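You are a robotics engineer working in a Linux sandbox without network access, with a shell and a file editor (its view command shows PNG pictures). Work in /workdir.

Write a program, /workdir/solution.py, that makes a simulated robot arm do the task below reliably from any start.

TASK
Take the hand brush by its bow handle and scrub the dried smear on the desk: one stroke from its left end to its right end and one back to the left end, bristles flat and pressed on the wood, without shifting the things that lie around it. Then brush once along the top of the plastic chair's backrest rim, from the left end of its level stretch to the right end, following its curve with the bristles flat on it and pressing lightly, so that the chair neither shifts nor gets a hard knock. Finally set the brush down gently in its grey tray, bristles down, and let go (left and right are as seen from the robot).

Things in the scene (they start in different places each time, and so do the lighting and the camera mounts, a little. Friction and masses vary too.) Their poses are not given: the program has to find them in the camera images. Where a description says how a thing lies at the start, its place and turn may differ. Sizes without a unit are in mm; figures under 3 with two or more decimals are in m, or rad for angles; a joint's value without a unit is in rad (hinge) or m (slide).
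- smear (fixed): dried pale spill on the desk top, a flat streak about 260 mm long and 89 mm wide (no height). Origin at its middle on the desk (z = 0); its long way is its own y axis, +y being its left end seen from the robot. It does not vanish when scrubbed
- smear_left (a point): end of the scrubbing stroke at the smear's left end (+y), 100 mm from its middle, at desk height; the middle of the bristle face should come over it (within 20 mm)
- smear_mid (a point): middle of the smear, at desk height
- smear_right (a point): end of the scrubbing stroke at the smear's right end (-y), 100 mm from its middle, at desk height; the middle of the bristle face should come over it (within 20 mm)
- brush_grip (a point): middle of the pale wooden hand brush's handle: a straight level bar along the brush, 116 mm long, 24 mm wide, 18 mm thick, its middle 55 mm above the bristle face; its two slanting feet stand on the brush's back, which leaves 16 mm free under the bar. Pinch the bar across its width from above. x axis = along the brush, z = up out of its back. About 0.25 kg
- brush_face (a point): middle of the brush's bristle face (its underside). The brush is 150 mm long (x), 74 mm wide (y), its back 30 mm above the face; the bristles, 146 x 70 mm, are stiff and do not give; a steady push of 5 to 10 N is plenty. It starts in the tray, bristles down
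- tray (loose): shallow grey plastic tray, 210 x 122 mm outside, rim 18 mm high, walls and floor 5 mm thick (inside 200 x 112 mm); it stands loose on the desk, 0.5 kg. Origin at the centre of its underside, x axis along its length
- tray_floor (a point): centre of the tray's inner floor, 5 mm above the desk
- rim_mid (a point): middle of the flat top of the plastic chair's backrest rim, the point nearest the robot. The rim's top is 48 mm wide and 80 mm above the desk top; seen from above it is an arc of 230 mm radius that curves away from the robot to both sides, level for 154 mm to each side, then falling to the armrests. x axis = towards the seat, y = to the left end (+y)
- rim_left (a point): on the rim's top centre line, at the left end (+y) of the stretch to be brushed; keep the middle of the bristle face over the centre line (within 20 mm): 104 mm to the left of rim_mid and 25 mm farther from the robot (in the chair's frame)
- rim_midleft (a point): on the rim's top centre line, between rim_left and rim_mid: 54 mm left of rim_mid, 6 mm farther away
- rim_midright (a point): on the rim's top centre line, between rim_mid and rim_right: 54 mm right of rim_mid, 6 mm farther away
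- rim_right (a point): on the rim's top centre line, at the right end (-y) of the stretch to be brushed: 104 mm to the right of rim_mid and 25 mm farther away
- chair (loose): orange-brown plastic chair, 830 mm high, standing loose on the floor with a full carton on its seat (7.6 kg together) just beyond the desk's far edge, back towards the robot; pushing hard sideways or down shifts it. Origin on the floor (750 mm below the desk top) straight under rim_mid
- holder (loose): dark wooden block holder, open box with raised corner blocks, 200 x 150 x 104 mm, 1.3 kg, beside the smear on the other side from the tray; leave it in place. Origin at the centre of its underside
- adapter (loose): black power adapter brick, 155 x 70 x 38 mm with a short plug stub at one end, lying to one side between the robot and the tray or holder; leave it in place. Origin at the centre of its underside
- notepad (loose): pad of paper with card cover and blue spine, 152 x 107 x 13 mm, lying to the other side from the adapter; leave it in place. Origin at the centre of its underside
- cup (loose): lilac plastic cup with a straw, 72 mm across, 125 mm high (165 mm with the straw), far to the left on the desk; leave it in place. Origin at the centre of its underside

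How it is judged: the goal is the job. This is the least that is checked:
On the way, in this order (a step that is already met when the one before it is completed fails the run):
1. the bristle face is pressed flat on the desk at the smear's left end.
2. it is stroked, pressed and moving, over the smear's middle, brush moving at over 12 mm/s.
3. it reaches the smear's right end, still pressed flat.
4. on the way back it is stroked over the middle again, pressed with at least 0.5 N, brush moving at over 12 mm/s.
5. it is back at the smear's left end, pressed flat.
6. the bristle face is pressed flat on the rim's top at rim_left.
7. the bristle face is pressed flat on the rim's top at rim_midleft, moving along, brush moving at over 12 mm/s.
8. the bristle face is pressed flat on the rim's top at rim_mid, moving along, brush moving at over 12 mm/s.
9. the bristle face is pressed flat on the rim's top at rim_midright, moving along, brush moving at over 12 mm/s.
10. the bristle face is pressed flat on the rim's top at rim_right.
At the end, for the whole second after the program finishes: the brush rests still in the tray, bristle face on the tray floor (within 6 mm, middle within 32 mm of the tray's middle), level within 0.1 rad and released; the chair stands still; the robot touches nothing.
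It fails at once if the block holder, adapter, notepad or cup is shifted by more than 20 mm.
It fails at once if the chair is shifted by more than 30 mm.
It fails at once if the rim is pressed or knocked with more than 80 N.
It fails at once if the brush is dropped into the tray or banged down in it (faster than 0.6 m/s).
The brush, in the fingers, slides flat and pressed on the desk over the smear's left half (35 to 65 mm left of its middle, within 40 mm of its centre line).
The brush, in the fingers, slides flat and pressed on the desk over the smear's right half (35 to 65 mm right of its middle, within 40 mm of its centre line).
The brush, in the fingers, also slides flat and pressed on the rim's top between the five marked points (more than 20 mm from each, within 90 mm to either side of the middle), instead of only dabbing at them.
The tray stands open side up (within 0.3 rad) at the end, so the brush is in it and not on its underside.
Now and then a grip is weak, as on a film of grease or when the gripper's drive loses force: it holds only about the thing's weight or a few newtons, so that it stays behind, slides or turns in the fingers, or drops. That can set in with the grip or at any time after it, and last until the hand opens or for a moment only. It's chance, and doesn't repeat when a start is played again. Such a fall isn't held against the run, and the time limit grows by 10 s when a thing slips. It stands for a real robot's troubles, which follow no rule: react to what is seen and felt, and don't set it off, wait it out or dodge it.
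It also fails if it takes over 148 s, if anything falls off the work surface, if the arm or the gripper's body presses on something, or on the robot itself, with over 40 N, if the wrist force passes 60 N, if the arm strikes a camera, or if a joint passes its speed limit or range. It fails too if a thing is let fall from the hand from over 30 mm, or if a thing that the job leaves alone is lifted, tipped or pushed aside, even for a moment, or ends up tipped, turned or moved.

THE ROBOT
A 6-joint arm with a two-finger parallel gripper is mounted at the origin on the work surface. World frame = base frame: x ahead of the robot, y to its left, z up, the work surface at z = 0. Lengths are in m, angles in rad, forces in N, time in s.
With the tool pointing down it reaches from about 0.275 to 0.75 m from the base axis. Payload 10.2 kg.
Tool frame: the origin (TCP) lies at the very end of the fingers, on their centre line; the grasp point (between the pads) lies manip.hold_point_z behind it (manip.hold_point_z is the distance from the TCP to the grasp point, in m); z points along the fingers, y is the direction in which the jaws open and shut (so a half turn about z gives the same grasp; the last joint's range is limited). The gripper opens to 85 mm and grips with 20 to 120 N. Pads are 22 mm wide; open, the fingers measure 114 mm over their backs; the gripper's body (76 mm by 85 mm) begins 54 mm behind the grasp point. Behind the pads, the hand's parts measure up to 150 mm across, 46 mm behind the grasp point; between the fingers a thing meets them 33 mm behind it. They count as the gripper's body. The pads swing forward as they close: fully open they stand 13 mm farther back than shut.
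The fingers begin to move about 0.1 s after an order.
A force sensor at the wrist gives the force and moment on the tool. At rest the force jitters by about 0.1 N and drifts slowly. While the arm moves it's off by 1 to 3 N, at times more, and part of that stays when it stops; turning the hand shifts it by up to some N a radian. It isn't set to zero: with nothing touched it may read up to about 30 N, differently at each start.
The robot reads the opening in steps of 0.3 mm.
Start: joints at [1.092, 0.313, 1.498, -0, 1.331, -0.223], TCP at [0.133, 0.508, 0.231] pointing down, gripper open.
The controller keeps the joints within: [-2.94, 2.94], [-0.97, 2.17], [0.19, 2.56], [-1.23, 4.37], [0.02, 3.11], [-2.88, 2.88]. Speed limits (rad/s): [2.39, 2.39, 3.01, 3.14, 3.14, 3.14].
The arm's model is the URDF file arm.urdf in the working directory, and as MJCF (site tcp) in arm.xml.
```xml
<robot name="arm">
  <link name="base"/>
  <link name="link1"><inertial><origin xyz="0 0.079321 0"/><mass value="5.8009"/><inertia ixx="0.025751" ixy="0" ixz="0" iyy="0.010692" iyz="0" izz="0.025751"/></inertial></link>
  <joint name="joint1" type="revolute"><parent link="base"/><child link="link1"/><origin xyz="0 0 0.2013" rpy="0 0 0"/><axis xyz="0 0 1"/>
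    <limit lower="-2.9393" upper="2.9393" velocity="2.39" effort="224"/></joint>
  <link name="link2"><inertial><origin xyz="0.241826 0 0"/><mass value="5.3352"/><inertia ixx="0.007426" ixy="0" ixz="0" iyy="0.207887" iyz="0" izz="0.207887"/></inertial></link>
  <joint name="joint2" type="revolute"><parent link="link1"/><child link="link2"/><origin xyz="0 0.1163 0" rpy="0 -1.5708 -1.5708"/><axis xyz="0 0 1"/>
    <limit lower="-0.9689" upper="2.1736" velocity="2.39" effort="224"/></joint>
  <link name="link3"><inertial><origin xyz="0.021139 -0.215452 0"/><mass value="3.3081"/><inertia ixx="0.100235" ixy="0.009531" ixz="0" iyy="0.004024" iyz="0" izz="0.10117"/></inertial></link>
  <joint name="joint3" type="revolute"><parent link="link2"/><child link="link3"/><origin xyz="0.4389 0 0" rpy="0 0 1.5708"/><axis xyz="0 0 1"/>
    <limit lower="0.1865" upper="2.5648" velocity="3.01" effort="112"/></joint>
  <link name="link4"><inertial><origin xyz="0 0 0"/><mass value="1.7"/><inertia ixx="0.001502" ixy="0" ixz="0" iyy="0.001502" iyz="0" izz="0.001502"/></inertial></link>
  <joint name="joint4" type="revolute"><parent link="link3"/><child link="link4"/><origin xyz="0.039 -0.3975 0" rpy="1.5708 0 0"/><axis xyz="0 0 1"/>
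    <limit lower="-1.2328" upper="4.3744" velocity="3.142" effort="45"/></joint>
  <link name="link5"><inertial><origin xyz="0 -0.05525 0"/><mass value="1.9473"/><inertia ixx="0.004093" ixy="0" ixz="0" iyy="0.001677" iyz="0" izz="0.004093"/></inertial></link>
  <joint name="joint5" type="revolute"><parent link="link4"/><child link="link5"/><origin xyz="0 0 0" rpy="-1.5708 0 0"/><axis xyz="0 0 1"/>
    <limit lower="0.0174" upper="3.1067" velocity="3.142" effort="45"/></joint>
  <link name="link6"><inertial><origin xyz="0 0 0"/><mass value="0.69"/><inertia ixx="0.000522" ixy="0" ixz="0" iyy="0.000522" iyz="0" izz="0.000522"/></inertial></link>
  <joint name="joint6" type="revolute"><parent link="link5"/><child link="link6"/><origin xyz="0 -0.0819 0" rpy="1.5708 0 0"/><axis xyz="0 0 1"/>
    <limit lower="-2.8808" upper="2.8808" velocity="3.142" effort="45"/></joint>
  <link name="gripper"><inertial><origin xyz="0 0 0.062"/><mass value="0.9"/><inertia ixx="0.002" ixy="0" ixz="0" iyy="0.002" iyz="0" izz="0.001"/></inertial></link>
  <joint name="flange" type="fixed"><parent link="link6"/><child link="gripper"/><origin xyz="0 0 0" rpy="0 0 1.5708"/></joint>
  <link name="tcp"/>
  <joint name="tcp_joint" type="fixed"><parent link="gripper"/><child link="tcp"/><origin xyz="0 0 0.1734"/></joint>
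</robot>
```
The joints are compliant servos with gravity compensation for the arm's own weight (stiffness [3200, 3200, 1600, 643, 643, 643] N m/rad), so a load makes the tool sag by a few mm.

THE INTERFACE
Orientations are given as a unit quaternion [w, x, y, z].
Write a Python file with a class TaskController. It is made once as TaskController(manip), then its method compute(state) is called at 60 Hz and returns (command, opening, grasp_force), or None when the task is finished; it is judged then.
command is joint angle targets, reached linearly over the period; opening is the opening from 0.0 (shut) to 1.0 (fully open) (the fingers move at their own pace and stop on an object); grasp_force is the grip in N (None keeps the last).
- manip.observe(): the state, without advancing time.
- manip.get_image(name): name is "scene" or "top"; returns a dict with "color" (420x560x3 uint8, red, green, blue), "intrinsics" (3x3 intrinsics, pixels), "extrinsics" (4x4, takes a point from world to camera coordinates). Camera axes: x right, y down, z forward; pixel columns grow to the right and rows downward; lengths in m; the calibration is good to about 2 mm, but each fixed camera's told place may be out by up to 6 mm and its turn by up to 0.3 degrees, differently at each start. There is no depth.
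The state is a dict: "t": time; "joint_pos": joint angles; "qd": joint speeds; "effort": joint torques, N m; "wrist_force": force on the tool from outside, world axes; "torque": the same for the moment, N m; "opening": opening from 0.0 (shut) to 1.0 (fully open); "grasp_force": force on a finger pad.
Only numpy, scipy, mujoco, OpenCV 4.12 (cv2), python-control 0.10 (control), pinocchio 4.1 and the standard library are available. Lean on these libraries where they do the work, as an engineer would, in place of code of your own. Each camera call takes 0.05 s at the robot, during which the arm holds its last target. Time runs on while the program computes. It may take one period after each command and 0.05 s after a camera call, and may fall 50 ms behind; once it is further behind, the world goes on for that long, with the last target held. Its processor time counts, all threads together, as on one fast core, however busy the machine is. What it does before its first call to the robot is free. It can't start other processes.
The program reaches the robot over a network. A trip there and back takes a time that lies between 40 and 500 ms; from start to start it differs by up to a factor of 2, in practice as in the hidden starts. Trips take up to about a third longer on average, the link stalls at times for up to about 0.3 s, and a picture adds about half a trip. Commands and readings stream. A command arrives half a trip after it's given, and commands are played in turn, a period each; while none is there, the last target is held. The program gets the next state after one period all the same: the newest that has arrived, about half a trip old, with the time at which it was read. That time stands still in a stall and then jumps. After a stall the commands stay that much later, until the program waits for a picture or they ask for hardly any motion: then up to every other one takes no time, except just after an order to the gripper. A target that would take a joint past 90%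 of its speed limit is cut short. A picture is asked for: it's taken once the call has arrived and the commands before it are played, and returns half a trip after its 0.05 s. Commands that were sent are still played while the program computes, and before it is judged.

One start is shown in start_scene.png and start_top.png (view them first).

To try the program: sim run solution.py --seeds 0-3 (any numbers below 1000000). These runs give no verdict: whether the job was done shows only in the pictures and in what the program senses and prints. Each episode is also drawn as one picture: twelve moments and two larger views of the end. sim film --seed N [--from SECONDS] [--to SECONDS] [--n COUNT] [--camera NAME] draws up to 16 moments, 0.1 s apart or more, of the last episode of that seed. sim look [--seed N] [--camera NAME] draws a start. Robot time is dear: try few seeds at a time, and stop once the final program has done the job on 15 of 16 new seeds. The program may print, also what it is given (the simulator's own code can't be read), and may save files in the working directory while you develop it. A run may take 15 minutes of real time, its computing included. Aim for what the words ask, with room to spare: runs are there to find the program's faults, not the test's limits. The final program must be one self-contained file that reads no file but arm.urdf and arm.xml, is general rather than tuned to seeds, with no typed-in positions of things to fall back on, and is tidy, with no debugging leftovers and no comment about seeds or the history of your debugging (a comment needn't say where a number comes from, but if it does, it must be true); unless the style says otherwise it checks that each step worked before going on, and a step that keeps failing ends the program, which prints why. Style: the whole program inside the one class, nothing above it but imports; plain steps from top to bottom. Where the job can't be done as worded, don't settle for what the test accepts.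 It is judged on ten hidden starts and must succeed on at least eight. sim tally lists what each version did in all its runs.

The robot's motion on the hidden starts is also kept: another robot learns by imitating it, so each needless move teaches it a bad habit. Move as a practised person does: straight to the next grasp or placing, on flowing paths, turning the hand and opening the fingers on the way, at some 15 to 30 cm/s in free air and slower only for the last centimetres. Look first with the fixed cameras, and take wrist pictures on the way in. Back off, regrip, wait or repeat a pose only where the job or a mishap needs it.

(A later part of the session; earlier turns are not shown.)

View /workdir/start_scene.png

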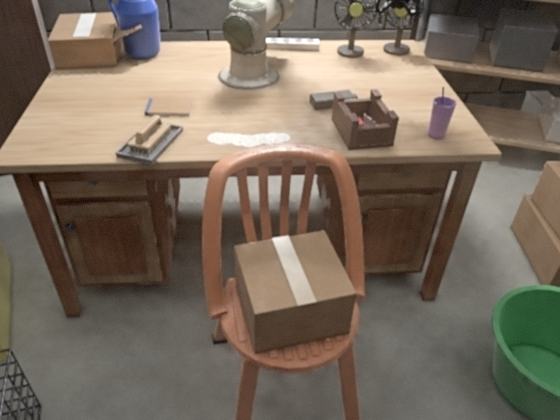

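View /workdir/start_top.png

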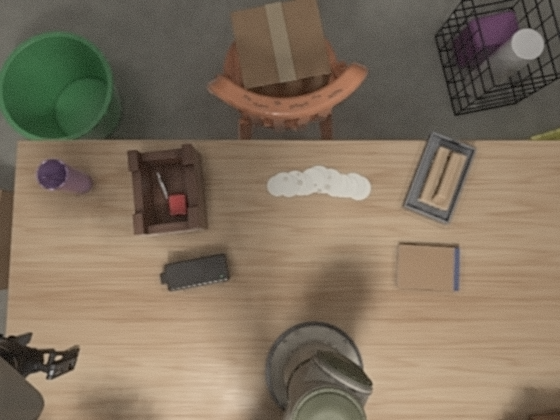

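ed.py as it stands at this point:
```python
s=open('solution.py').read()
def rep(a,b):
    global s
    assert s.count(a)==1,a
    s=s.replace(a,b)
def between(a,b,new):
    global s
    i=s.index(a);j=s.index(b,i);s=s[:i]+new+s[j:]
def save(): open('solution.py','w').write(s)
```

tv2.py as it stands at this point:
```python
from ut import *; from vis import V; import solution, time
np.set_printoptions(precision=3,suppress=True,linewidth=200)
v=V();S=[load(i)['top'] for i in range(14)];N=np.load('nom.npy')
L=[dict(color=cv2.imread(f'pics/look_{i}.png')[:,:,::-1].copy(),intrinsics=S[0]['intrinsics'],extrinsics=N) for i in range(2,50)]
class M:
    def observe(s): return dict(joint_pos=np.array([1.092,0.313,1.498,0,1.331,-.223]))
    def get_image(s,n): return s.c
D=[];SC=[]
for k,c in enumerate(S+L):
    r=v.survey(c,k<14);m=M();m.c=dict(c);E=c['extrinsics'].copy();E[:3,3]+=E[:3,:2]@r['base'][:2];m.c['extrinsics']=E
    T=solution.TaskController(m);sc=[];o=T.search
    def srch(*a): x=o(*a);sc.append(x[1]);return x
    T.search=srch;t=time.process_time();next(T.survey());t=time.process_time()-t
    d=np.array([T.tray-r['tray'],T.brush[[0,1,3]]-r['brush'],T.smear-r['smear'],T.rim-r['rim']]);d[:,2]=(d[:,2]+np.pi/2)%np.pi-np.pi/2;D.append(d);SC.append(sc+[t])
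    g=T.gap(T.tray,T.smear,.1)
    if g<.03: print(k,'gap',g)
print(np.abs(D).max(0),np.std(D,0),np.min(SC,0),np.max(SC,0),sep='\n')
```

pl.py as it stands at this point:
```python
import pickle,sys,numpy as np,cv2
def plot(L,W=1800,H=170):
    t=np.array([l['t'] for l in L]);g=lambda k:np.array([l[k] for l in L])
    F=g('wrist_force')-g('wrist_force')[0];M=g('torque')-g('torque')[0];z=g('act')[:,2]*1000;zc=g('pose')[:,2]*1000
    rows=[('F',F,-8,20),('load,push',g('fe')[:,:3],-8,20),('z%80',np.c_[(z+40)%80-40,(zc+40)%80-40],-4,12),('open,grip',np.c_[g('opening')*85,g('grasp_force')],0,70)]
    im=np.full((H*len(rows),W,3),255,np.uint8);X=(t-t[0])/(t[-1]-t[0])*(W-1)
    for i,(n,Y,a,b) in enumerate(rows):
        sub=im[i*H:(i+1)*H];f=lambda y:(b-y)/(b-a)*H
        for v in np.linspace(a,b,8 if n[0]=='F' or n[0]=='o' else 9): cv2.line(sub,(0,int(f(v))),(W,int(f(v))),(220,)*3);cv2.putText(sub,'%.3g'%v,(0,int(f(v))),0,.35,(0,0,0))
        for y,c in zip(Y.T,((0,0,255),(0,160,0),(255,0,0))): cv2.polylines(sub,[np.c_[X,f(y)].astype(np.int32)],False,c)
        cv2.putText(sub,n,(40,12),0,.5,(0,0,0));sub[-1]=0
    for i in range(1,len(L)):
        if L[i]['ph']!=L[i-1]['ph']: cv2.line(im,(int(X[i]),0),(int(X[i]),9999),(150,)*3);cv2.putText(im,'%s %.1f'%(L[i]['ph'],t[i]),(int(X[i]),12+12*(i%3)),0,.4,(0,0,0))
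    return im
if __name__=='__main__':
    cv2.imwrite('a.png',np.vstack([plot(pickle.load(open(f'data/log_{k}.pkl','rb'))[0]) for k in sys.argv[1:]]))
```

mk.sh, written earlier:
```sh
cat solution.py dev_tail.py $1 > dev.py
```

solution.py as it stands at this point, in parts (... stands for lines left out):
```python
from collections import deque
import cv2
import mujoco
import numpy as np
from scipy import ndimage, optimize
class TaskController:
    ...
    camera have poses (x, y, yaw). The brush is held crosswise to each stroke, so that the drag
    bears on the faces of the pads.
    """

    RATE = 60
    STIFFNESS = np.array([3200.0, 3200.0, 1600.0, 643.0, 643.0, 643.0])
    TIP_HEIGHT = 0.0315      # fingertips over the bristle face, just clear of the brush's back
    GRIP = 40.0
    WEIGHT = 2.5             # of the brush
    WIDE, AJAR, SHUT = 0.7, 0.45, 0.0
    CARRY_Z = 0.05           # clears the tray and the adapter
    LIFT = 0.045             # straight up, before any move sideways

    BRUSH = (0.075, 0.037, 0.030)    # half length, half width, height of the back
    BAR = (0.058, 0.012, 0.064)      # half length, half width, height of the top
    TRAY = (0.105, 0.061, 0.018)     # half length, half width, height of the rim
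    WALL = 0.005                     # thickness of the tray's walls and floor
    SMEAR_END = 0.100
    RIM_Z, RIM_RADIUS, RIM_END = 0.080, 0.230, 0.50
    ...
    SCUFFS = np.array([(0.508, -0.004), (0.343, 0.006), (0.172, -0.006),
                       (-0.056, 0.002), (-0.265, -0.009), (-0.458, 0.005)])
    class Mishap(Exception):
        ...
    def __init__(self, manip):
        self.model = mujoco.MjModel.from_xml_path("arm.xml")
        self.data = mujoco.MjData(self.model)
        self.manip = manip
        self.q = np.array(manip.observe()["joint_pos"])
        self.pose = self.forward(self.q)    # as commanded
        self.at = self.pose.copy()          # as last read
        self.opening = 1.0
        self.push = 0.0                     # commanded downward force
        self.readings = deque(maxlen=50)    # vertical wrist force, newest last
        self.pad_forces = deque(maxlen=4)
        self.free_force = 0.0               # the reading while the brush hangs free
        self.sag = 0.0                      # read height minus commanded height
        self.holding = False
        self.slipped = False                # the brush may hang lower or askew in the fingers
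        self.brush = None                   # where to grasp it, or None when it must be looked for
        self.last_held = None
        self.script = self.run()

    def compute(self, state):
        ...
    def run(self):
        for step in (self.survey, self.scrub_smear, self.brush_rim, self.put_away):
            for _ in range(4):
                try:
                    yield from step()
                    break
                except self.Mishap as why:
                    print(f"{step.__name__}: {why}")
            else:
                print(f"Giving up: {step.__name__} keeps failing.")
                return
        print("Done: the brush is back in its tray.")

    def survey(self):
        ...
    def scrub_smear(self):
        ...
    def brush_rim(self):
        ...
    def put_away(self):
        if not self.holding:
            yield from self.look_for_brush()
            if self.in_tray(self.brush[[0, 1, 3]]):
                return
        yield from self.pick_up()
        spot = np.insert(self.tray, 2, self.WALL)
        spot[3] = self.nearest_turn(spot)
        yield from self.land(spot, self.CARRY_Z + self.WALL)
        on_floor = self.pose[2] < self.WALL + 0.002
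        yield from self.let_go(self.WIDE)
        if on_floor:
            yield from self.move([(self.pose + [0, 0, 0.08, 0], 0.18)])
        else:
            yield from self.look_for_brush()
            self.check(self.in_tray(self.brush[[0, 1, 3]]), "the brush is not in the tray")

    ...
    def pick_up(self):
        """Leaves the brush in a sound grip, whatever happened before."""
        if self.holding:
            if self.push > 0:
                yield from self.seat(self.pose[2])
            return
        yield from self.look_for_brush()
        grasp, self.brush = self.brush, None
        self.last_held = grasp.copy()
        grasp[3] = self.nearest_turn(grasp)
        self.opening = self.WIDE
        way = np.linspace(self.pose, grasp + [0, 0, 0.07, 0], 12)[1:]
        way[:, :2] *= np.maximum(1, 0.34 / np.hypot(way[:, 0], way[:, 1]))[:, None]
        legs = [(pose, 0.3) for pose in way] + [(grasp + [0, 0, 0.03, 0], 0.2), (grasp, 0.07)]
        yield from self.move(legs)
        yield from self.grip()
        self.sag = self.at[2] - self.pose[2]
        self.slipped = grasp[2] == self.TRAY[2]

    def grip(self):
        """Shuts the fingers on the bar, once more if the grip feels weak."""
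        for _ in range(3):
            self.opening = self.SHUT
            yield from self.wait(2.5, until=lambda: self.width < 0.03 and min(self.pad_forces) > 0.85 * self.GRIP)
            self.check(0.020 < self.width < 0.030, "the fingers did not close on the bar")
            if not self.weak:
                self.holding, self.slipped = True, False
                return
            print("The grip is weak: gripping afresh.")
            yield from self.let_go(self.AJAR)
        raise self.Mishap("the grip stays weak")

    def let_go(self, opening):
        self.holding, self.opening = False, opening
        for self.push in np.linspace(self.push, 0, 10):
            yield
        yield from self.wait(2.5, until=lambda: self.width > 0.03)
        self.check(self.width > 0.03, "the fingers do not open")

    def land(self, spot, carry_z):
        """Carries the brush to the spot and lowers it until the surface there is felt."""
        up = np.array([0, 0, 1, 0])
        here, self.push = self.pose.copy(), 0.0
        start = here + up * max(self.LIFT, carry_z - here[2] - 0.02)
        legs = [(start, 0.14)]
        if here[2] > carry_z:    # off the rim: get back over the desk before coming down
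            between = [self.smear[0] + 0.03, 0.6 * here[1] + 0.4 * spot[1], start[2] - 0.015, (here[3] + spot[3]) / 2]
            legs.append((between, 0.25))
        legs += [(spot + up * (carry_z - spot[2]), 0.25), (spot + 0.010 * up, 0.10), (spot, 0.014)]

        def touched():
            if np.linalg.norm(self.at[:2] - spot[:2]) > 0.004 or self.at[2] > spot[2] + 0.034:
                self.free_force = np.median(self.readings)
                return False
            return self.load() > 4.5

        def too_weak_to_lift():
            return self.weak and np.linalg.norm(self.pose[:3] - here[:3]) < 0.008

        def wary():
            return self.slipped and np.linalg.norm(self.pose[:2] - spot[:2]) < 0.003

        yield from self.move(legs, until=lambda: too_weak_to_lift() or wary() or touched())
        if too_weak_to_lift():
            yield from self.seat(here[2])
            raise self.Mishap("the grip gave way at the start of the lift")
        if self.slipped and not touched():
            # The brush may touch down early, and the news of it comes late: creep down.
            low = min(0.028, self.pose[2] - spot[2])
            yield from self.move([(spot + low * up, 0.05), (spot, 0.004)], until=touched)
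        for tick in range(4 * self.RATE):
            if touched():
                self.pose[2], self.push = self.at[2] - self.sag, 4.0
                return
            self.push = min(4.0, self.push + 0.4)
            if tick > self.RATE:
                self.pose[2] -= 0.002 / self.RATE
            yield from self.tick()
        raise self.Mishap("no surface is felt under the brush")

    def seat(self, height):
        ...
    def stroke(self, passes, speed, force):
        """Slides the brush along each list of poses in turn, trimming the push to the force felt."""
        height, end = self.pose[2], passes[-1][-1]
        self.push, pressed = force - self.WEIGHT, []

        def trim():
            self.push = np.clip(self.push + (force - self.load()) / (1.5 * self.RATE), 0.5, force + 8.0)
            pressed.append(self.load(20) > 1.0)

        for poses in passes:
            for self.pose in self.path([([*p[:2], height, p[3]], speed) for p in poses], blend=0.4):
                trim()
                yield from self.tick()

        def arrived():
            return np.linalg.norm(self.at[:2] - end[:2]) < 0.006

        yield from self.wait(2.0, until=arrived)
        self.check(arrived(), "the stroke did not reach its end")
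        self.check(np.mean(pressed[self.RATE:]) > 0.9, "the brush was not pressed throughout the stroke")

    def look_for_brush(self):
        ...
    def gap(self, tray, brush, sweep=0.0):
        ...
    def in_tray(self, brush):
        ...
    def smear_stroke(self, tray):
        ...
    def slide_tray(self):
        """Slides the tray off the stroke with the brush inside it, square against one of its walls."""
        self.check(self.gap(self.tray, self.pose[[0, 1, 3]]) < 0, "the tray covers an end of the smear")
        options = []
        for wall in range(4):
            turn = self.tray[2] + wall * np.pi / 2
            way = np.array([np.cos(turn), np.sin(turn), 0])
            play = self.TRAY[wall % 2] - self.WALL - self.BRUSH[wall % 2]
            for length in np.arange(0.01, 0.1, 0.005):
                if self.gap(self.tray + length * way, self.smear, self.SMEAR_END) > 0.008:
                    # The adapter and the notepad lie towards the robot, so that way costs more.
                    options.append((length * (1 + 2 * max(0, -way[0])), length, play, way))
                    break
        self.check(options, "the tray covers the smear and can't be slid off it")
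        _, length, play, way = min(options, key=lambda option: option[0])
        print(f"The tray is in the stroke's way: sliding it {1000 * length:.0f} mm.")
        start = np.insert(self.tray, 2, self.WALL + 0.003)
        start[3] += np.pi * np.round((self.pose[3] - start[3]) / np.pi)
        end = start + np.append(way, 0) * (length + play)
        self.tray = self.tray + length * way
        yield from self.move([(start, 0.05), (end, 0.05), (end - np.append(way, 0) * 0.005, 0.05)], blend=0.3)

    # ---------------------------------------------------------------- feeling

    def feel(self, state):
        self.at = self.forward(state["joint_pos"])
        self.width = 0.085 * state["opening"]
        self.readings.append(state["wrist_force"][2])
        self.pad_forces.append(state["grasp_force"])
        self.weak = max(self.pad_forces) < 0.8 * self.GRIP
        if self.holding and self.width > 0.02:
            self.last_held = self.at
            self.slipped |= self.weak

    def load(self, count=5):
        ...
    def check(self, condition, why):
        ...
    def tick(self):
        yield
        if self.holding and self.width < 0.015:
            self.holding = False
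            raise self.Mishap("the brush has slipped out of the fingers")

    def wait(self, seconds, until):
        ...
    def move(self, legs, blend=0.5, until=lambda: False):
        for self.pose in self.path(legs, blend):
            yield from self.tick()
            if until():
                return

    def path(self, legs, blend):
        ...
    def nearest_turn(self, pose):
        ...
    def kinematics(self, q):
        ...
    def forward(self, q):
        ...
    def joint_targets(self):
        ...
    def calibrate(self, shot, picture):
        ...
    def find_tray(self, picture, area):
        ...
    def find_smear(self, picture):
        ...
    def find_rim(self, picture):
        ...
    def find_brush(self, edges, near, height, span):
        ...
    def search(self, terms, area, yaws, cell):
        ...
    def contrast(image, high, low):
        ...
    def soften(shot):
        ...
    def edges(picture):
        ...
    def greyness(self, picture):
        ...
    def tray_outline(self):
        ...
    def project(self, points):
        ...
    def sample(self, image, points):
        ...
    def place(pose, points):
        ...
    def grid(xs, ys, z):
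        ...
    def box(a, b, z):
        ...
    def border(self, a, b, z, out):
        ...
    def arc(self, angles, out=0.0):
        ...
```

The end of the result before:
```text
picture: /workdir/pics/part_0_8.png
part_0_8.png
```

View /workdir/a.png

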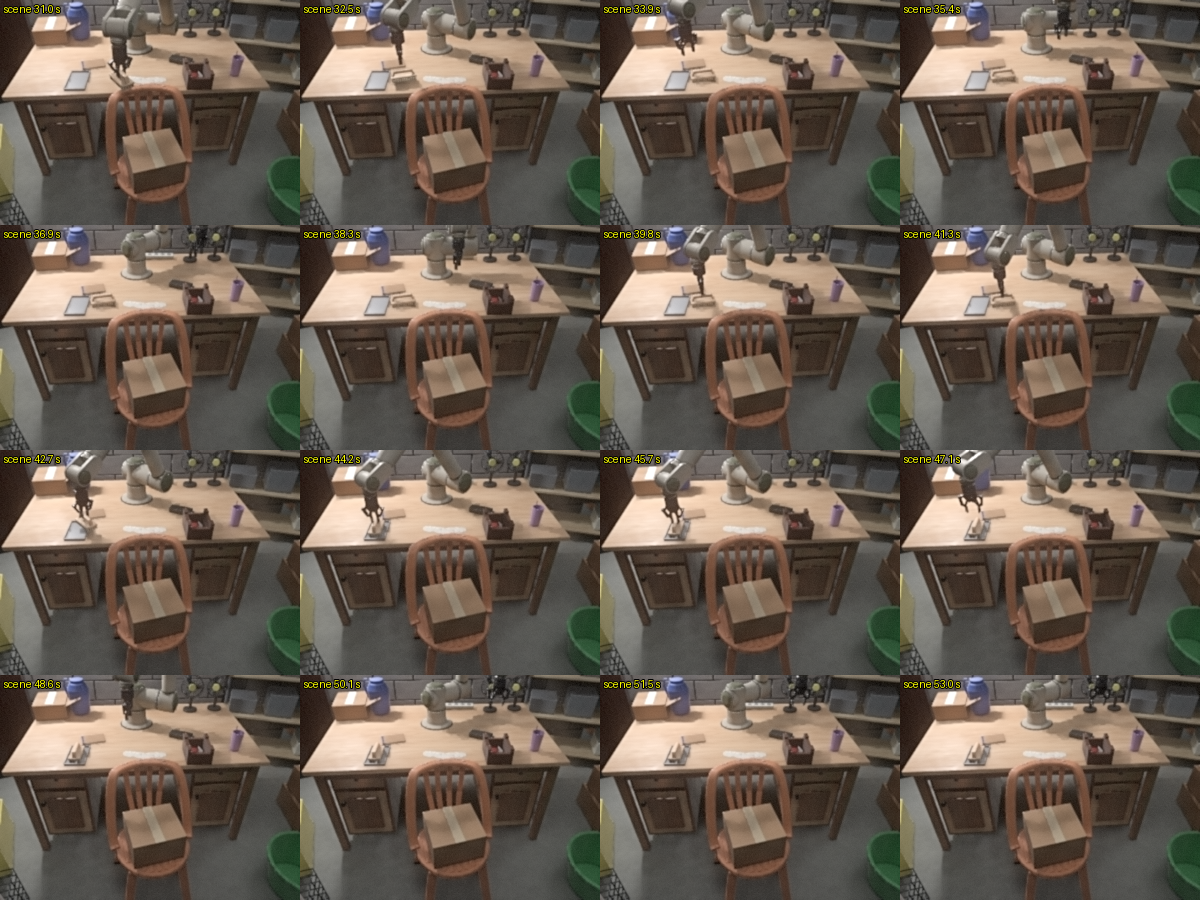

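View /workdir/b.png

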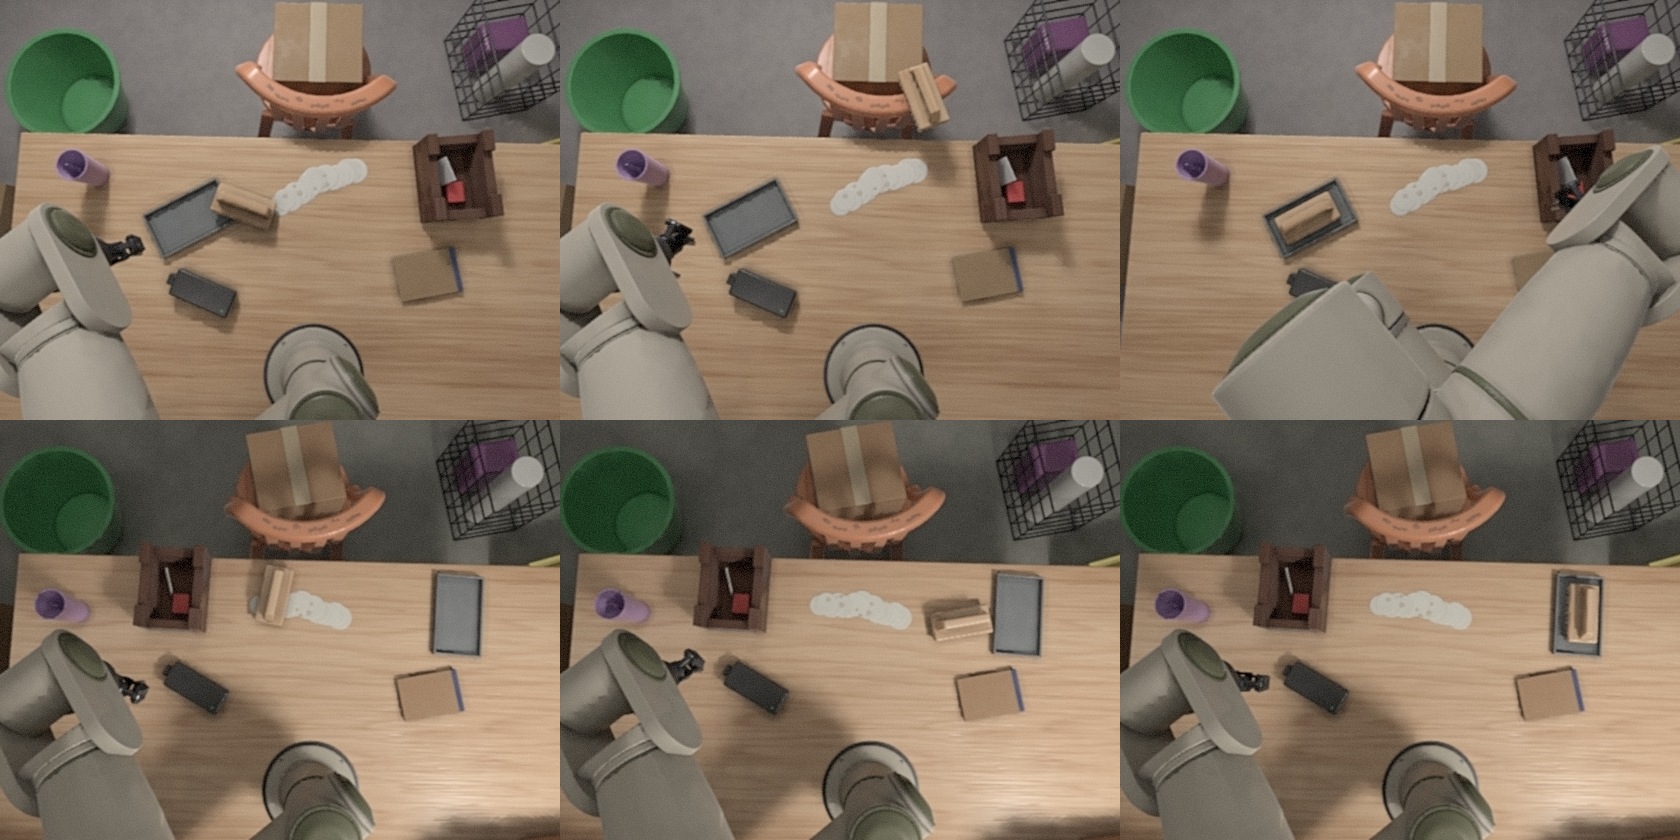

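```bash
cd /workdir; python - <<'E'
from ed import *
rep('''        if self.holding and self.width > 0.02:
            self.last_held = self.at
            self.slipped |= self.weak
''','''        if self.holding:
            self.slipped |= state["grasp_force"] < 0.85 * self.GRIP
            if self.width > 0.02 and state["grasp_force"] > 1.0:
                self.last_held = self.at
''')
rep("    GRIP = 40.0\n","    GRIP = 40.0              # firm, so that a weak grip shows as a clear dip in the pad force\n")
rep("on_floor = self.pose[2] < self.WALL + 0.002","on_floor = abs(self.pose[2] - self.WALL) < 0.002")
rep('''            if self.push > 0:
                yield from self.seat(self.pose[2])
''','''            yield from self.seat(self.pose[2])
''')
rep("self.RATE), 0.5, force + 8.0)","self.RATE), -1.0, force + 8.0)")
rep("self.sag = self.at[2] - self.pose[2]","self.sag = np.clip(self.at[2] - self.pose[2], -0.001, 0.0)")
rep("self.slipped = grasp[2] == self.TRAY[2]","self.slipped = grasp[2] == self.TRAY[2]    # grasped high, so its height in the hand is unknown")
rep('''            yield from self.wait(2.5, until=lambda: self.width < 0.03 and min(self.pad_forces) > 0.85 * self.GRIP)
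''','''            yield from self.wait(2.5, until=lambda: self.width < 0.03)
            yield from self.wait(0.7, until=lambda: min(self.pad_forces) > 0.9 * self.GRIP)
''')
rep('''        for self.push in np.linspace(self.push, 0, 10):
            yield
''','''        for push in np.linspace(self.push, 0, 10):
            self.push = push
            yield
''')
rep('''            for self.pose in self.path([([*p[:2], height, p[3]], speed) for p in poses], blend=0.4):
                trim()
                yield from self.tick()
''','''            for pose in self.path([([*p[:2], height, p[3]], speed) for p in poses], blend=0.4):
                self.pose = pose
                self.push = np.clip(self.push + (force - self.load()) / (1.5 * self.RATE), -1.0, force + 8.0)
                pressed.append(self.load(20) > 1.0)
                yield from self.tick()
''')
between("        def trim","        for poses in passes","")
rep("force - self.WEIGHT, []\n\n","force - self.WEIGHT, []\n")
rep('''        for self.pose in self.path(legs, blend):
''','''        for pose in self.path(legs, blend):
            self.pose = pose
''')
rep('''here + up * max(self.LIFT, carry_z - here[2] - 0.02)
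        legs = [(start, 0.14)]''','''here + up * max(self.LIFT, carry_z - here[2])
        legs = [(start, 0.16)]''')
between("            low = min(0.028","        for tick in",'''            if self.pose[2] > spot[2] + 0.028:
                yield from self.move([(spot + 0.028 * up, 0.05)], until=touched)
            yield from self.wait(1.0, until=lambda: touched() or self.at[2] < self.pose[2] + 0.001)
            yield from self.move([(spot, 0.004)], until=touched)
''')
rep('''0.005, 0.05)], blend=0.3)
''','''0.005, 0.05)], blend=0.3)
        if self.slipped:
            yield from self.let_go(self.WIDE)
            raise self.Mishap("the grip gave way while sliding the tray")
''')
rep("        self.opening = 1.0\n","        self.opening = 1.0                  # as commanded\n        self.width = 0.085                  # between the pads, as last read\n")
rep("        self.holding = False\n        self.slipped","        self.holding = False\n        self.weak = False                   # the pad force is low right now\n        self.slipped")
save()
E
cat >> tv2.py <<'E'
G=[]
for k,c in enumerate(S+L):
    r=v.survey(c,k<14);P=T.place(r['smear'],T.border(.075,.137,0,0))[:,:2];G.append(np.linalg.norm(P-T.place(r['rim'],[.23,0]),axis=1).min()-.254)
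print(np.sort(G)[:8],np.argsort(G)[:8])
E
python tv2.py | tail -1
cat > f.py <<'E'
_B2=TaskController
class TaskController(_B2):
    def land(s,spot,z):
        if spot[2]>.05 and not getattr(s,'did',0):
            s.did=1; yield from s.let_go(s.AJAR); yield from s.move([(s.pose+[0,0,.014,0],.05)]); yield from s.grip(); s.slipped=True
        yield from super().land(spot,z)
E
sh mk.sh f.py; sim run dev.py --seeds 109 | tee o.txt; python pl.py $(grep -o 'log [0-9]*' o.txt | cut -c5- | head -3)
```

```text
[0.025 0.025 0.028 0.029 0.03  0.031 0.031 0.032] [56  4 49  6 45 43 23 16]
seed 109: stopped at 21.73 s: the force at the wrist passed 60 N (21.73 s, 0.22 s of it while the program computed)
  peaks (forces smoothed over 0.04 s; joint_speed as a share of its limit): {'wrist_N': 60.41, 'joint_speed': 0.35}
  printed:
    The tray is in the stroke's way: sliding it 65 mm.
      pad 16.75 brush/land/land 39.7->31.5 w=23.2 z=13.7
      pad 16.77 brush/land/land 31.5->16.1 w=23.5 z=13.7
      pad 16.78 brush/land/land 16.1->9.0 w=23.8 z=13.7
    The grip is weak or has slipped: gripping afresh.
    brush_rim: the grip gave way at the start of the lift
      pad 21.37 brush/land/land 39.9->51.3 w=23.0 z=93.6
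      pad 21.40 brush/land/land 51.3->45.2 w=23.0 z=93.7
    The grip is weak or has slipped: gripping afresh.
seed 109 drawn, picture: /workdir/pics/film_31_109.png
1 run
Traceback (most recent call last):
  File "/workdir/pl.py", line 16, in <module>
    cv2.imwrite('a.png',np.vstack([plot(pickle.load(open(f'data/log_{k}.pkl','rb'))[0]) for k in sys.argv[1:]]))
                        ~~~~~~~~~^^^^^^^^^^^^^^^^^^^^^^^^^^^^^^^^^^^^^^^^^^^^^^^^^^^^^^^^^^^^^^^^^^^^^^^^^^^^^^
ValueError: need at least one array to concatenate
```

```bash
cd /workdir; python - <<'E'
from ed import *
rep("self.slipped = grasp[2] == self.TRAY[2]    # grasped high, so its height in the hand is unknown","self.held_high = grasp[2] == self.TRAY[2]")
rep("        self.brush = None                   #","        self.held_high = False              # it was grasped above the usual height\n        self.brush = None                   #")
rep("return self.slipped and np.linalg.norm","return (self.slipped or self.held_high) and np.linalg.norm")
rep("if self.slipped and not touched():","if wary() and not touched():")
rep('''self.at[2] - self.sag, 4.0
''','''self.at[2] - self.sag, 4.0
                self.held_high = False
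''')
rep("for _ in range(4):","for _ in range(5):")
save()
E
sed -i 's/s.slipped=True/s.held_high=True/' f.py; sh mk.sh f.py; sim run dev.py --seeds 109 | tee o.txt; python pl.py $(grep -o 'log [0-9]*' o.txt | cut -c5- | head -3); cp pics/$(ls -t pics | head -1) b.png
```

View /workdir/a.png

View /workdir/b.png

```text
seed 109: ran (39.57 s, 0.42 s of it while the program computed)
  peaks (forces smoothed over 0.04 s; joint_speed as a share of its limit): {'wrist_N': 22.3, 'joint_speed': 0.33}
  printed:
    The tray is in the stroke's way: sliding it 65 mm.
    The grip is weak or has slipped: gripping afresh.
    Done: the brush is back in its tray.
    AUDIT brush-tray [2. 0.] tray moved [ 1. -1.] chair [-0. -1. -2.]
    log 7277 tray [0.43 0.29 1.62] | scrub N [ 5.7  8.2 10.6] | brush N [5.3 6.6 8. ] | grip 39-42
seed 109 drawn, picture: /workdir/pics/film_32_109.png
1 run
```

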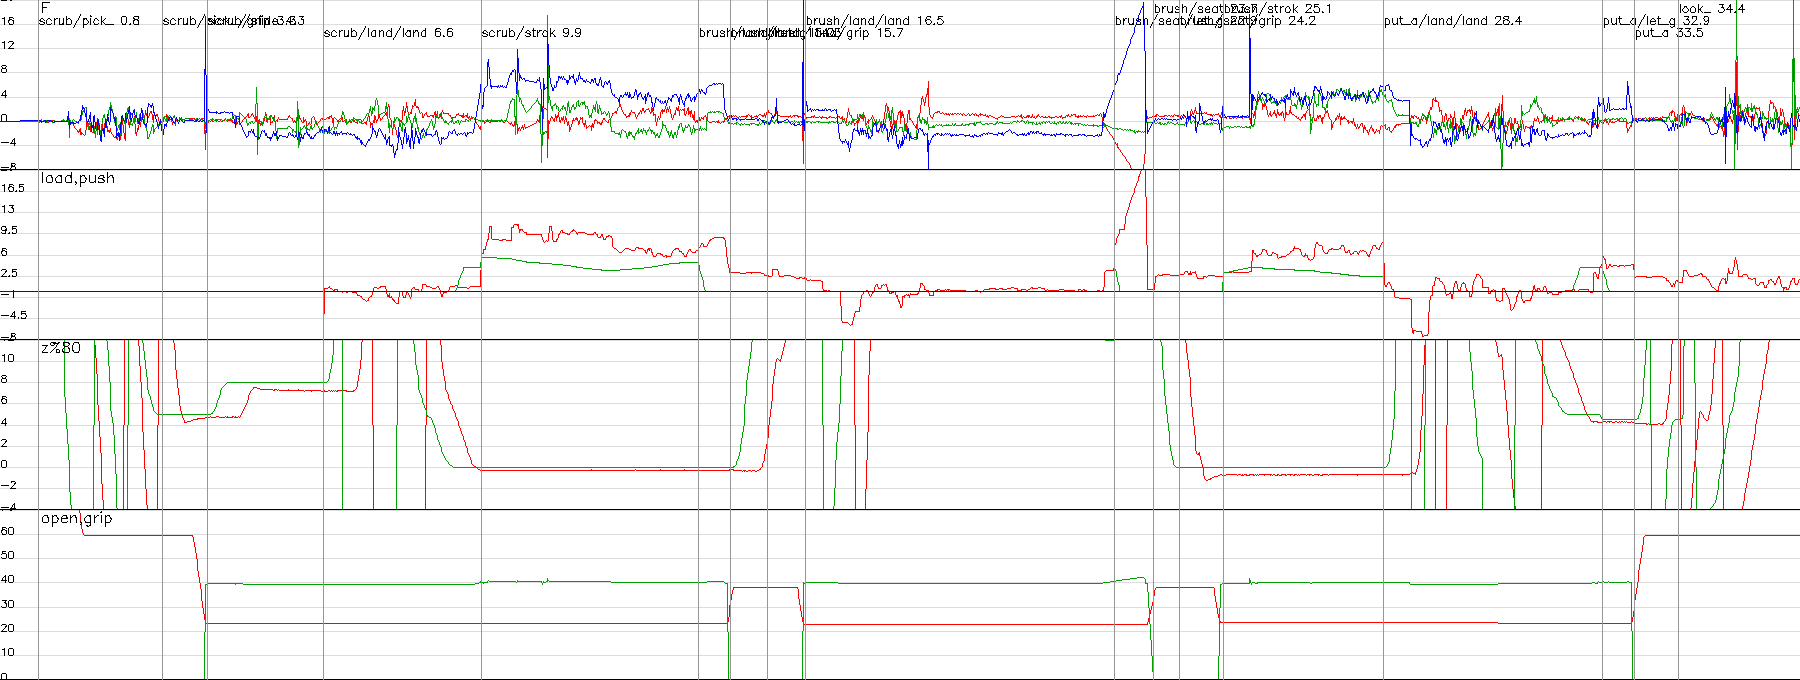

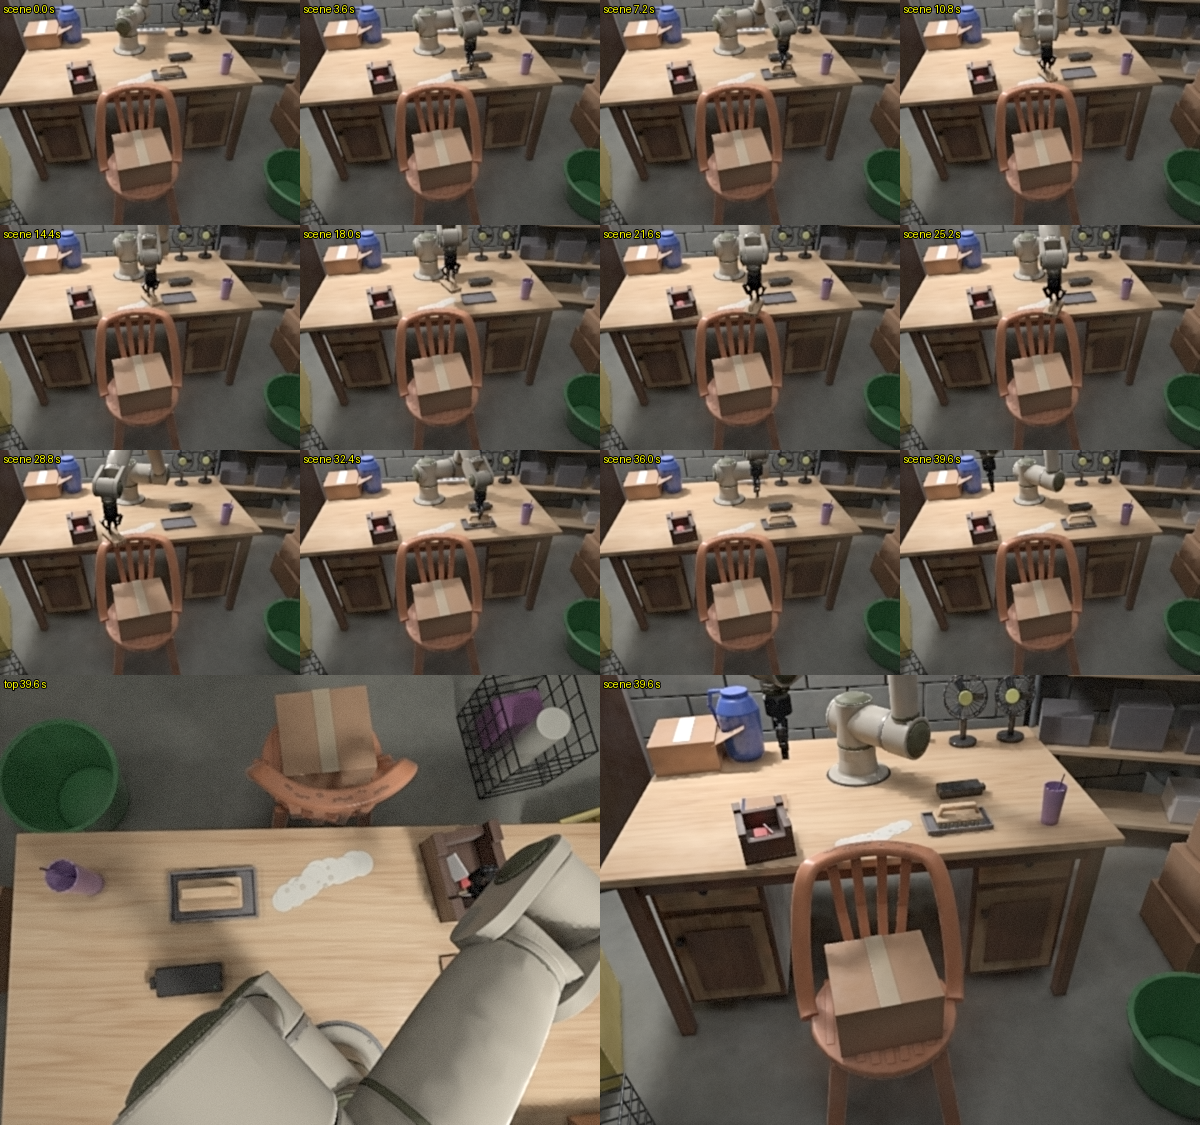

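```bash
cd /workdir; sed -n 1,345p solution.py; awk 'length>120' solution.py
```

```bash
cd /workdir; sim run solution.py --seeds 1000-1003
```

```text
from collections import deque

import cv2
import mujoco
import numpy as np
from scipy import ndimage, optimize


class TaskController:
    """Scrubs the smear, brushes the chair's rim and puts the brush back in its tray.

    The steps are generators that yield once per control period. The hand always points down, so
    its pose is (x, y, z, yaw) of the bristle face of a properly held brush. Things seen in the top
    camera have poses (x, y, yaw). The brush is held crosswise to each stroke, so that the drag
    bears on the faces of the pads.
    """

    RATE = 60
    STIFFNESS = np.array([3200.0, 3200.0, 1600.0, 643.0, 643.0, 643.0])
    TIP_HEIGHT = 0.0315      # fingertips over the bristle face, just clear of the brush's back
    GRIP = 40.0              # firm, so that a weak grip shows as a clear dip in the pad force
    WEIGHT = 2.5             # of the brush
    WIDE, AJAR, SHUT = 0.7, 0.45, 0.0
    CARRY_Z = 0.05           # clears the tray and the adapter
    LIFT = 0.045             # straight up, before any move sideways

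    BRUSH = (0.075, 0.037, 0.030)    # half length, half width, height of the back
    BAR = (0.058, 0.012, 0.064)      # half length, half width, height of the top
    TRAY = (0.105, 0.061, 0.018)     # half length, half width, height of the rim
    WALL = 0.005                     # thickness of the tray's walls and floor
    SMEAR_END = 0.100
    RIM_Z, RIM_RADIUS, RIM_END = 0.080, 0.230, 0.50
    # The scuff marks on the rim's top: angle along the arc, distance out from its centre line.
    SCUFFS = np.array([(0.508, -0.004), (0.343, 0.006), (0.172, -0.006),
                       (-0.056, 0.002), (-0.265, -0.009), (-0.458, 0.005)])

    class Mishap(Exception):
        """A step did not work."""

    def __init__(self, manip):
        self.model = mujoco.MjModel.from_xml_path("arm.xml")
        self.data = mujoco.MjData(self.model)
        self.manip = manip
        self.q = np.array(manip.observe()["joint_pos"])
        self.pose = self.forward(self.q)    # as commanded
        self.at = self.pose.copy()          # as last read
        self.opening = 1.0                  # as commanded
        self.width = 0.085                  # between the pads, as last read
        self.push = 0.0                     # commanded downward force
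        self.readings = deque(maxlen=50)    # vertical wrist force, newest last
        self.pad_forces = deque(maxlen=4)
        self.free_force = 0.0               # the reading while the brush hangs free
        self.sag = 0.0                      # read height minus commanded height
        self.holding = False
        self.weak = False                   # the pad force is low right now
        self.slipped = False                # the brush may hang lower or askew in the fingers
        self.held_high = False              # it was grasped above the usual height
        self.brush = None                   # where to grasp it, or None when it must be looked for
        self.last_held = None
        self.script = self.run()

    def compute(self, state):
        self.feel(state)
        try:
            next(self.script)
        except StopIteration:
            return None
        return self.joint_targets(), self.opening, self.GRIP

    # ---------------------------------------------------------------- the job

    def run(self):
        for step in (self.survey, self.scrub_smear, self.brush_rim, self.put_away):
            for _ in range(5):
                try:
                    yield from step()
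                    break
                except self.Mishap as why:
                    print(f"{step.__name__}: {why}")
            else:
                print(f"Giving up: {step.__name__} keeps failing.")
                return
        print("Done: the brush is back in its tray.")

    def survey(self):
        shot = self.manip.get_image("top")
        picture = self.soften(shot)
        self.calibrate(shot, picture)
        self.tray = self.find_tray(picture, (0.2, 0.65, -0.65, 0.65))
        self.smear = self.find_smear(picture)
        self.rim = self.find_rim(picture)
        self.first_edges = self.edges(picture)
        pose, score = self.find_brush(self.first_edges, self.tray, self.WALL, 0.04)
        self.check(score > 0.5, "the brush is not seen in the tray")
        self.brush = np.insert(pose, 2, self.WALL)
        yield

    def scrub_smear(self):
        yield from self.pick_up()
        if self.smear_stroke(self.tray) is None:
            yield from self.slide_tray()
        left, right = self.smear_stroke(self.tray)
        left[3] = right[3] = self.nearest_turn(left)
        yield from self.land(left, self.CARRY_Z)
        yield from self.seat(left[2])
        yield from self.stroke([[right], [left]], speed=0.12, force=8.0)

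    def brush_rim(self):
        yield from self.pick_up()
        angles = np.linspace(self.RIM_END, -self.RIM_END, 21)
        line = np.c_[self.place(self.rim, self.arc(angles)), self.rim[2] - angles]
        line[:, 3] += self.nearest_turn(line[10]) - line[10, 3]
        yield from self.land(line[0], self.RIM_Z + 0.035)
        yield from self.seat(self.RIM_Z)
        yield from self.stroke([line[1:]], speed=0.09, force=5.5)

    def put_away(self):
        if not self.holding:
            yield from self.look_for_brush()
            if self.in_tray(self.brush[[0, 1, 3]]):
                return
        yield from self.pick_up()
        spot = np.insert(self.tray, 2, self.WALL)
        spot[3] = self.nearest_turn(spot)
        yield from self.land(spot, self.CARRY_Z + self.WALL)
        on_floor = abs(self.pose[2] - self.WALL) < 0.002
        yield from self.let_go(self.WIDE)
        if on_floor:
            yield from self.move([(self.pose + [0, 0, 0.08, 0], 0.18)])
        else:
            yield from self.look_for_brush()
            self.check(self.in_tray(self.brush[[0, 1, 3]]), "the brush is not in the tray")

    # ---------------------------------------------------------------- handling the brush

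    def pick_up(self):
        """Leaves the brush in a sound grip, whatever happened before."""
        if self.holding:
            yield from self.seat(self.pose[2])
            return
        yield from self.look_for_brush()
        grasp, self.brush = self.brush, None
        self.last_held = grasp.copy()
        grasp[3] = self.nearest_turn(grasp)
        self.opening = self.WIDE
        way = np.linspace(self.pose, grasp + [0, 0, 0.07, 0], 12)[1:]
        way[:, :2] *= np.maximum(1, 0.34 / np.hypot(way[:, 0], way[:, 1]))[:, None]
        legs = [(pose, 0.3) for pose in way] + [(grasp + [0, 0, 0.03, 0], 0.2), (grasp, 0.07)]
        yield from self.move(legs)
        yield from self.grip()
        self.sag = np.clip(self.at[2] - self.pose[2], -0.001, 0.0)
        self.held_high = grasp[2] == self.TRAY[2]

    def grip(self):
        """Shuts the fingers on the bar, once more if the grip feels weak."""
        for _ in range(3):
            self.opening = self.SHUT
            yield from self.wait(2.5, until=lambda: self.width < 0.03)
            yield from self.wait(0.7, until=lambda: min(self.pad_forces) > 0.9 * self.GRIP)
            self.check(0.020 < self.width < 0.030, "the fingers did not close on the bar")
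            if not self.weak:
                self.holding, self.slipped = True, False
                return
            print("The grip is weak: gripping afresh.")
            yield from self.let_go(self.AJAR)
        raise self.Mishap("the grip stays weak")

    def let_go(self, opening):
        self.holding, self.opening = False, opening
        for push in np.linspace(self.push, 0, 10):
            self.push = push
            yield
        yield from self.wait(2.5, until=lambda: self.width > 0.03)
        self.check(self.width > 0.03, "the fingers do not open")

    def land(self, spot, carry_z):
        """Carries the brush to the spot and lowers it until the surface there is felt."""
        up = np.array([0, 0, 1, 0])
        here, self.push = self.pose.copy(), 0.0
        start = here + up * max(self.LIFT, carry_z - here[2])
        legs = [(start, 0.16)]
        if here[2] > carry_z:    # off the rim: get back over the desk before coming down
            between = [self.smear[0] + 0.03, 0.6 * here[1] + 0.4 * spot[1], start[2] - 0.015, (here[3] + spot[3]) / 2]
            legs.append((between, 0.25))
        legs += [(spot + up * (carry_z - spot[2]), 0.25), (spot + 0.010 * up, 0.10), (spot, 0.014)]

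        def touched():
            if np.linalg.norm(self.at[:2] - spot[:2]) > 0.004 or self.at[2] > spot[2] + 0.034:
                self.free_force = np.median(self.readings)
                return False
            return self.load() > 4.5

        def too_weak_to_lift():
            return self.weak and np.linalg.norm(self.pose[:3] - here[:3]) < 0.008

        def wary():
            return (self.slipped or self.held_high) and np.linalg.norm(self.pose[:2] - spot[:2]) < 0.003

        yield from self.move(legs, until=lambda: too_weak_to_lift() or wary() or touched())
        if too_weak_to_lift():
            yield from self.seat(here[2])
            raise self.Mishap("the grip gave way at the start of the lift")
        if wary() and not touched():
            # The brush may touch down early, and the news of it comes late: creep down.
            if self.pose[2] > spot[2] + 0.028:
                yield from self.move([(spot + 0.028 * up, 0.05)], until=touched)
            yield from self.wait(1.0, until=lambda: touched() or self.at[2] < self.pose[2] + 0.001)
            yield from self.move([(spot, 0.004)], until=touched)
        for tick in range(4 * self.RATE):
            if touched():
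                self.pose[2], self.push = self.at[2] - self.sag, 4.0
                self.held_high = False
                return
            self.push = min(4.0, self.push + 0.4)
            if tick > self.RATE:
                self.pose[2] -= 0.002 / self.RATE
            yield from self.tick()
        raise self.Mishap("no surface is felt under the brush")

    def seat(self, height):
        """If the grip is weak or the brush has slipped in it, lets the brush settle flat and grips it afresh."""
        if self.weak or abs(self.pose[2] - height) > 0.0015:
            print("The grip is weak or has slipped: gripping afresh.")
            yield from self.let_go(self.AJAR)
            yield from self.move([([*self.pose[:2], height, self.pose[3]], 0.05)], blend=0.3)
            yield from self.grip()
        self.slipped = False

    def stroke(self, passes, speed, force):
        """Slides the brush along each list of poses in turn, trimming the push to the force felt."""
        height, end = self.pose[2], passes[-1][-1]
        self.push, pressed = force - self.WEIGHT, []
        for poses in passes:
            for pose in self.path([([*p[:2], height, p[3]], speed) for p in poses], blend=0.4):
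                self.pose = pose
                self.push = np.clip(self.push + (force - self.load()) / (1.5 * self.RATE), -1.0, force + 8.0)
                pressed.append(self.load(20) > 1.0)
                yield from self.tick()

        def arrived():
            return np.linalg.norm(self.at[:2] - end[:2]) < 0.006

        yield from self.wait(2.0, until=arrived)
        self.check(arrived(), "the stroke did not reach its end")
        self.check(np.mean(pressed[self.RATE:]) > 0.9, "the brush was not pressed throughout the stroke")

    def look_for_brush(self):
        """Moves the arm out of the top camera's view and finds the brush near where it was last held."""
        if self.brush is not None:
            return
        near, self.opening, self.push = self.last_held, self.WIDE, 0.0
        aside = np.array([0.28, 0.38, 0.2, 0.0] if near[1] < 0.15 else [0.36, -0.22, 0.2, 0.0])
        aside[3] = self.nearest_turn([*aside[:3], self.pose[3]])
        if np.linalg.norm(self.pose[:3] - aside[:3]) > 0.01:
            above = np.array([*self.pose[:2], max(0.15, self.pose[2] + 0.05), self.pose[3]])
            yield from self.move([(above, 0.2), (aside, 0.3)])
        picture = self.soften(self.manip.get_image("top"))
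        if np.linalg.norm(near[:2] - self.tray[:2]) < 0.2:
            x, y, _ = self.tray
            self.tray = self.find_tray(picture, (x - 0.1, x + 0.1, y - 0.1, y + 0.1))

        # Only what has changed since the start can be the brush, except in the tray, where it began.
        edges = self.edges(picture)
        changed = (cv2.GaussianBlur(abs(edges - self.first_edges), (0, 0), 3) > 0.25).astype(np.uint8)
        edges *= cv2.fillConvexPoly(changed, self.tray_outline(), 1)
        (pose, score), height = self.find_brush(edges, near, 0.0, 0.15), 0.0
        on_rim, rim_score = self.find_brush(edges, near, self.RIM_Z, 0.15)
        off_line = np.linalg.norm(on_rim[:2] - self.place(self.rim, [self.RIM_RADIUS, 0])) - self.RIM_RADIUS
        if abs(off_line) < 0.025 and rim_score > score:
            pose, score, height = on_rim, rim_score, self.RIM_Z
        self.check(score > 0.6, "the brush is not seen standing on its bristles")

        # At the tray it may rest on a wall or on a neighbour, so grasp high enough for that.
        if self.in_tray(pose):
            height = self.WALL
        elif self.gap(self.tray, pose) < 0.03:
            height = self.TRAY[2]
        self.brush = np.insert(pose, 2, height)

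    # ---------------------------------------------------------------- the tray

    def gap(self, tray, brush, sweep=0.0):
        """Clearance between the tray and the brush swept sideways; negative when they overlap."""
        a = self.place(tray, self.box(*self.TRAY))[:, :2]
        b = self.place(brush, self.box(self.BRUSH[0], self.BRUSH[1] + sweep, 0))[:, :2]
        turns = np.add.outer([tray[2], brush[2]], np.arange(4) * np.pi / 2).ravel()
        axes = np.array([np.cos(turns), np.sin(turns)])
        return ((a @ axes).min(0) - (b @ axes).max(0)).max()

    def in_tray(self, brush):
        corners = self.place(brush, self.box(*self.BRUSH))[:, :2] - self.tray[:2]
        return (abs(self.place([0, 0, -self.tray[2]], corners)) < np.subtract(self.TRAY[:2], self.WALL)).all()

    def smear_stroke(self, tray):
        """The stroke's two ends, drawn in a little if the tray is close; None if the tray is in the way."""
        for cut in (0.0, 0.004, 0.008):
            if self.gap(tray, self.smear, self.SMEAR_END - cut) > 0.006:
                ends = np.array([self.SMEAR_END, -self.SMEAR_END])
                side = int(tray[1] < self.smear[1])
                ends[side] -= np.sign(ends[side]) * cut
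                return [np.r_[self.place(self.smear, [0, end]), 0.0, self.smear[2]] for end in ends]
        return None

    def slide_tray(self):
        """Slides the tray off the stroke with the brush inside it, square against one of its walls."""
        self.check(self.gap(self.tray, self.pose[[0, 1, 3]]) < 0, "the tray covers an end of the smear")
        options = []
        for wall in range(4):
            turn = self.tray[2] + wall * np.pi / 2
            way = np.array([np.cos(turn), np.sin(turn), 0])
            play = self.TRAY[wall % 2] - self.WALL - self.BRUSH[wall % 2]
            for length in np.arange(0.01, 0.1, 0.005):
                if self.gap(self.tray + length * way, self.smear, self.SMEAR_END) > 0.008:
                    # The adapter and the notepad lie towards the robot, so that way costs more.
                    options.append((length * (1 + 2 * max(0, -way[0])), length, play, way))
                    break
        self.check(options, "the tray covers the smear and can't be slid off it")
        _, length, play, way = min(options, key=lambda option: option[0])
        print(f"The tray is in the stroke's way: sliding it {1000 * length:.0f} mm.")
        start = np.insert(self.tray, 2, self.WALL + 0.003)
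        start[3] += np.pi * np.round((self.pose[3] - start[3]) / np.pi)
        end = start + np.append(way, 0) * (length + play)
        self.tray = self.tray + length * way
        yield from self.move([(start, 0.05), (end, 0.05), (end - np.append(way, 0) * 0.005, 0.05)], blend=0.3)
        if self.slipped:
            yield from self.let_go(self.WIDE)
            raise self.Mishap("the grip gave way while sliding the tray")

    # ---------------------------------------------------------------- feeling

    def feel(self, state):
        self.at = self.forward(state["joint_pos"])
        self.width = 0.085 * state["opening"]
        self.readings.append(state["wrist_force"][2])
        self.pad_forces.append(state["grasp_force"])
        self.weak = max(self.pad_forces) < 0.8 * self.GRIP
        if self.holding:
            self.slipped |= state["grasp_force"] < 0.85 * self.GRIP
            if self.width > 0.02 and state["grasp_force"] > 1.0:
                self.last_held = self.at

    def load(self, count=5):
        """The upward force on the bristles; the median rides out the jolts of a stalling link."""
        return np.median(list(self.readings)[-count:]) - self.free_force
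```

```text
seed 1000: ran (25.39 s, 0.22 s of it while the program computed)
  peaks (forces smoothed over 0.04 s; joint_speed as a share of its limit): {'wrist_N': 14.19, 'joint_speed': 0.3}
  printed:
    Done: the brush is back in its tray.
seed 1001: ran (28.02 s, 0.22 s of it while the program computed)
  peaks (forces smoothed over 0.04 s; joint_speed as a share of its limit): {'wrist_N': 11.23, 'joint_speed': 0.41}
  printed:
    Done: the brush is back in its tray.
seed 1002: ran (26.07 s, 0.22 s of it while the program computed)
  peaks (forces smoothed over 0.04 s; joint_speed as a share of its limit): {'wrist_N': 17.01, 'joint_speed': 0.31}
  printed:
    Done: the brush is back in its tray.
seed 1003: ran (28.56 s, 0.23 s of it while the program computed)
  peaks (forces smoothed over 0.04 s; joint_speed as a share of its limit): {'wrist_N': 16.25, 'joint_speed': 0.38}
  printed:
    Done: the brush is back in its tray.
seed 1000 drawn, picture: /workdir/pics/film_36_1000.png
seed 1001 drawn, picture: /workdir/pics/film_36_1001.png
seed 1002 drawn, picture: /workdir/pics/film_36_1002.png
seed 1003 drawn, picture: /workdir/pics/film_36_1003.png
4 run
```

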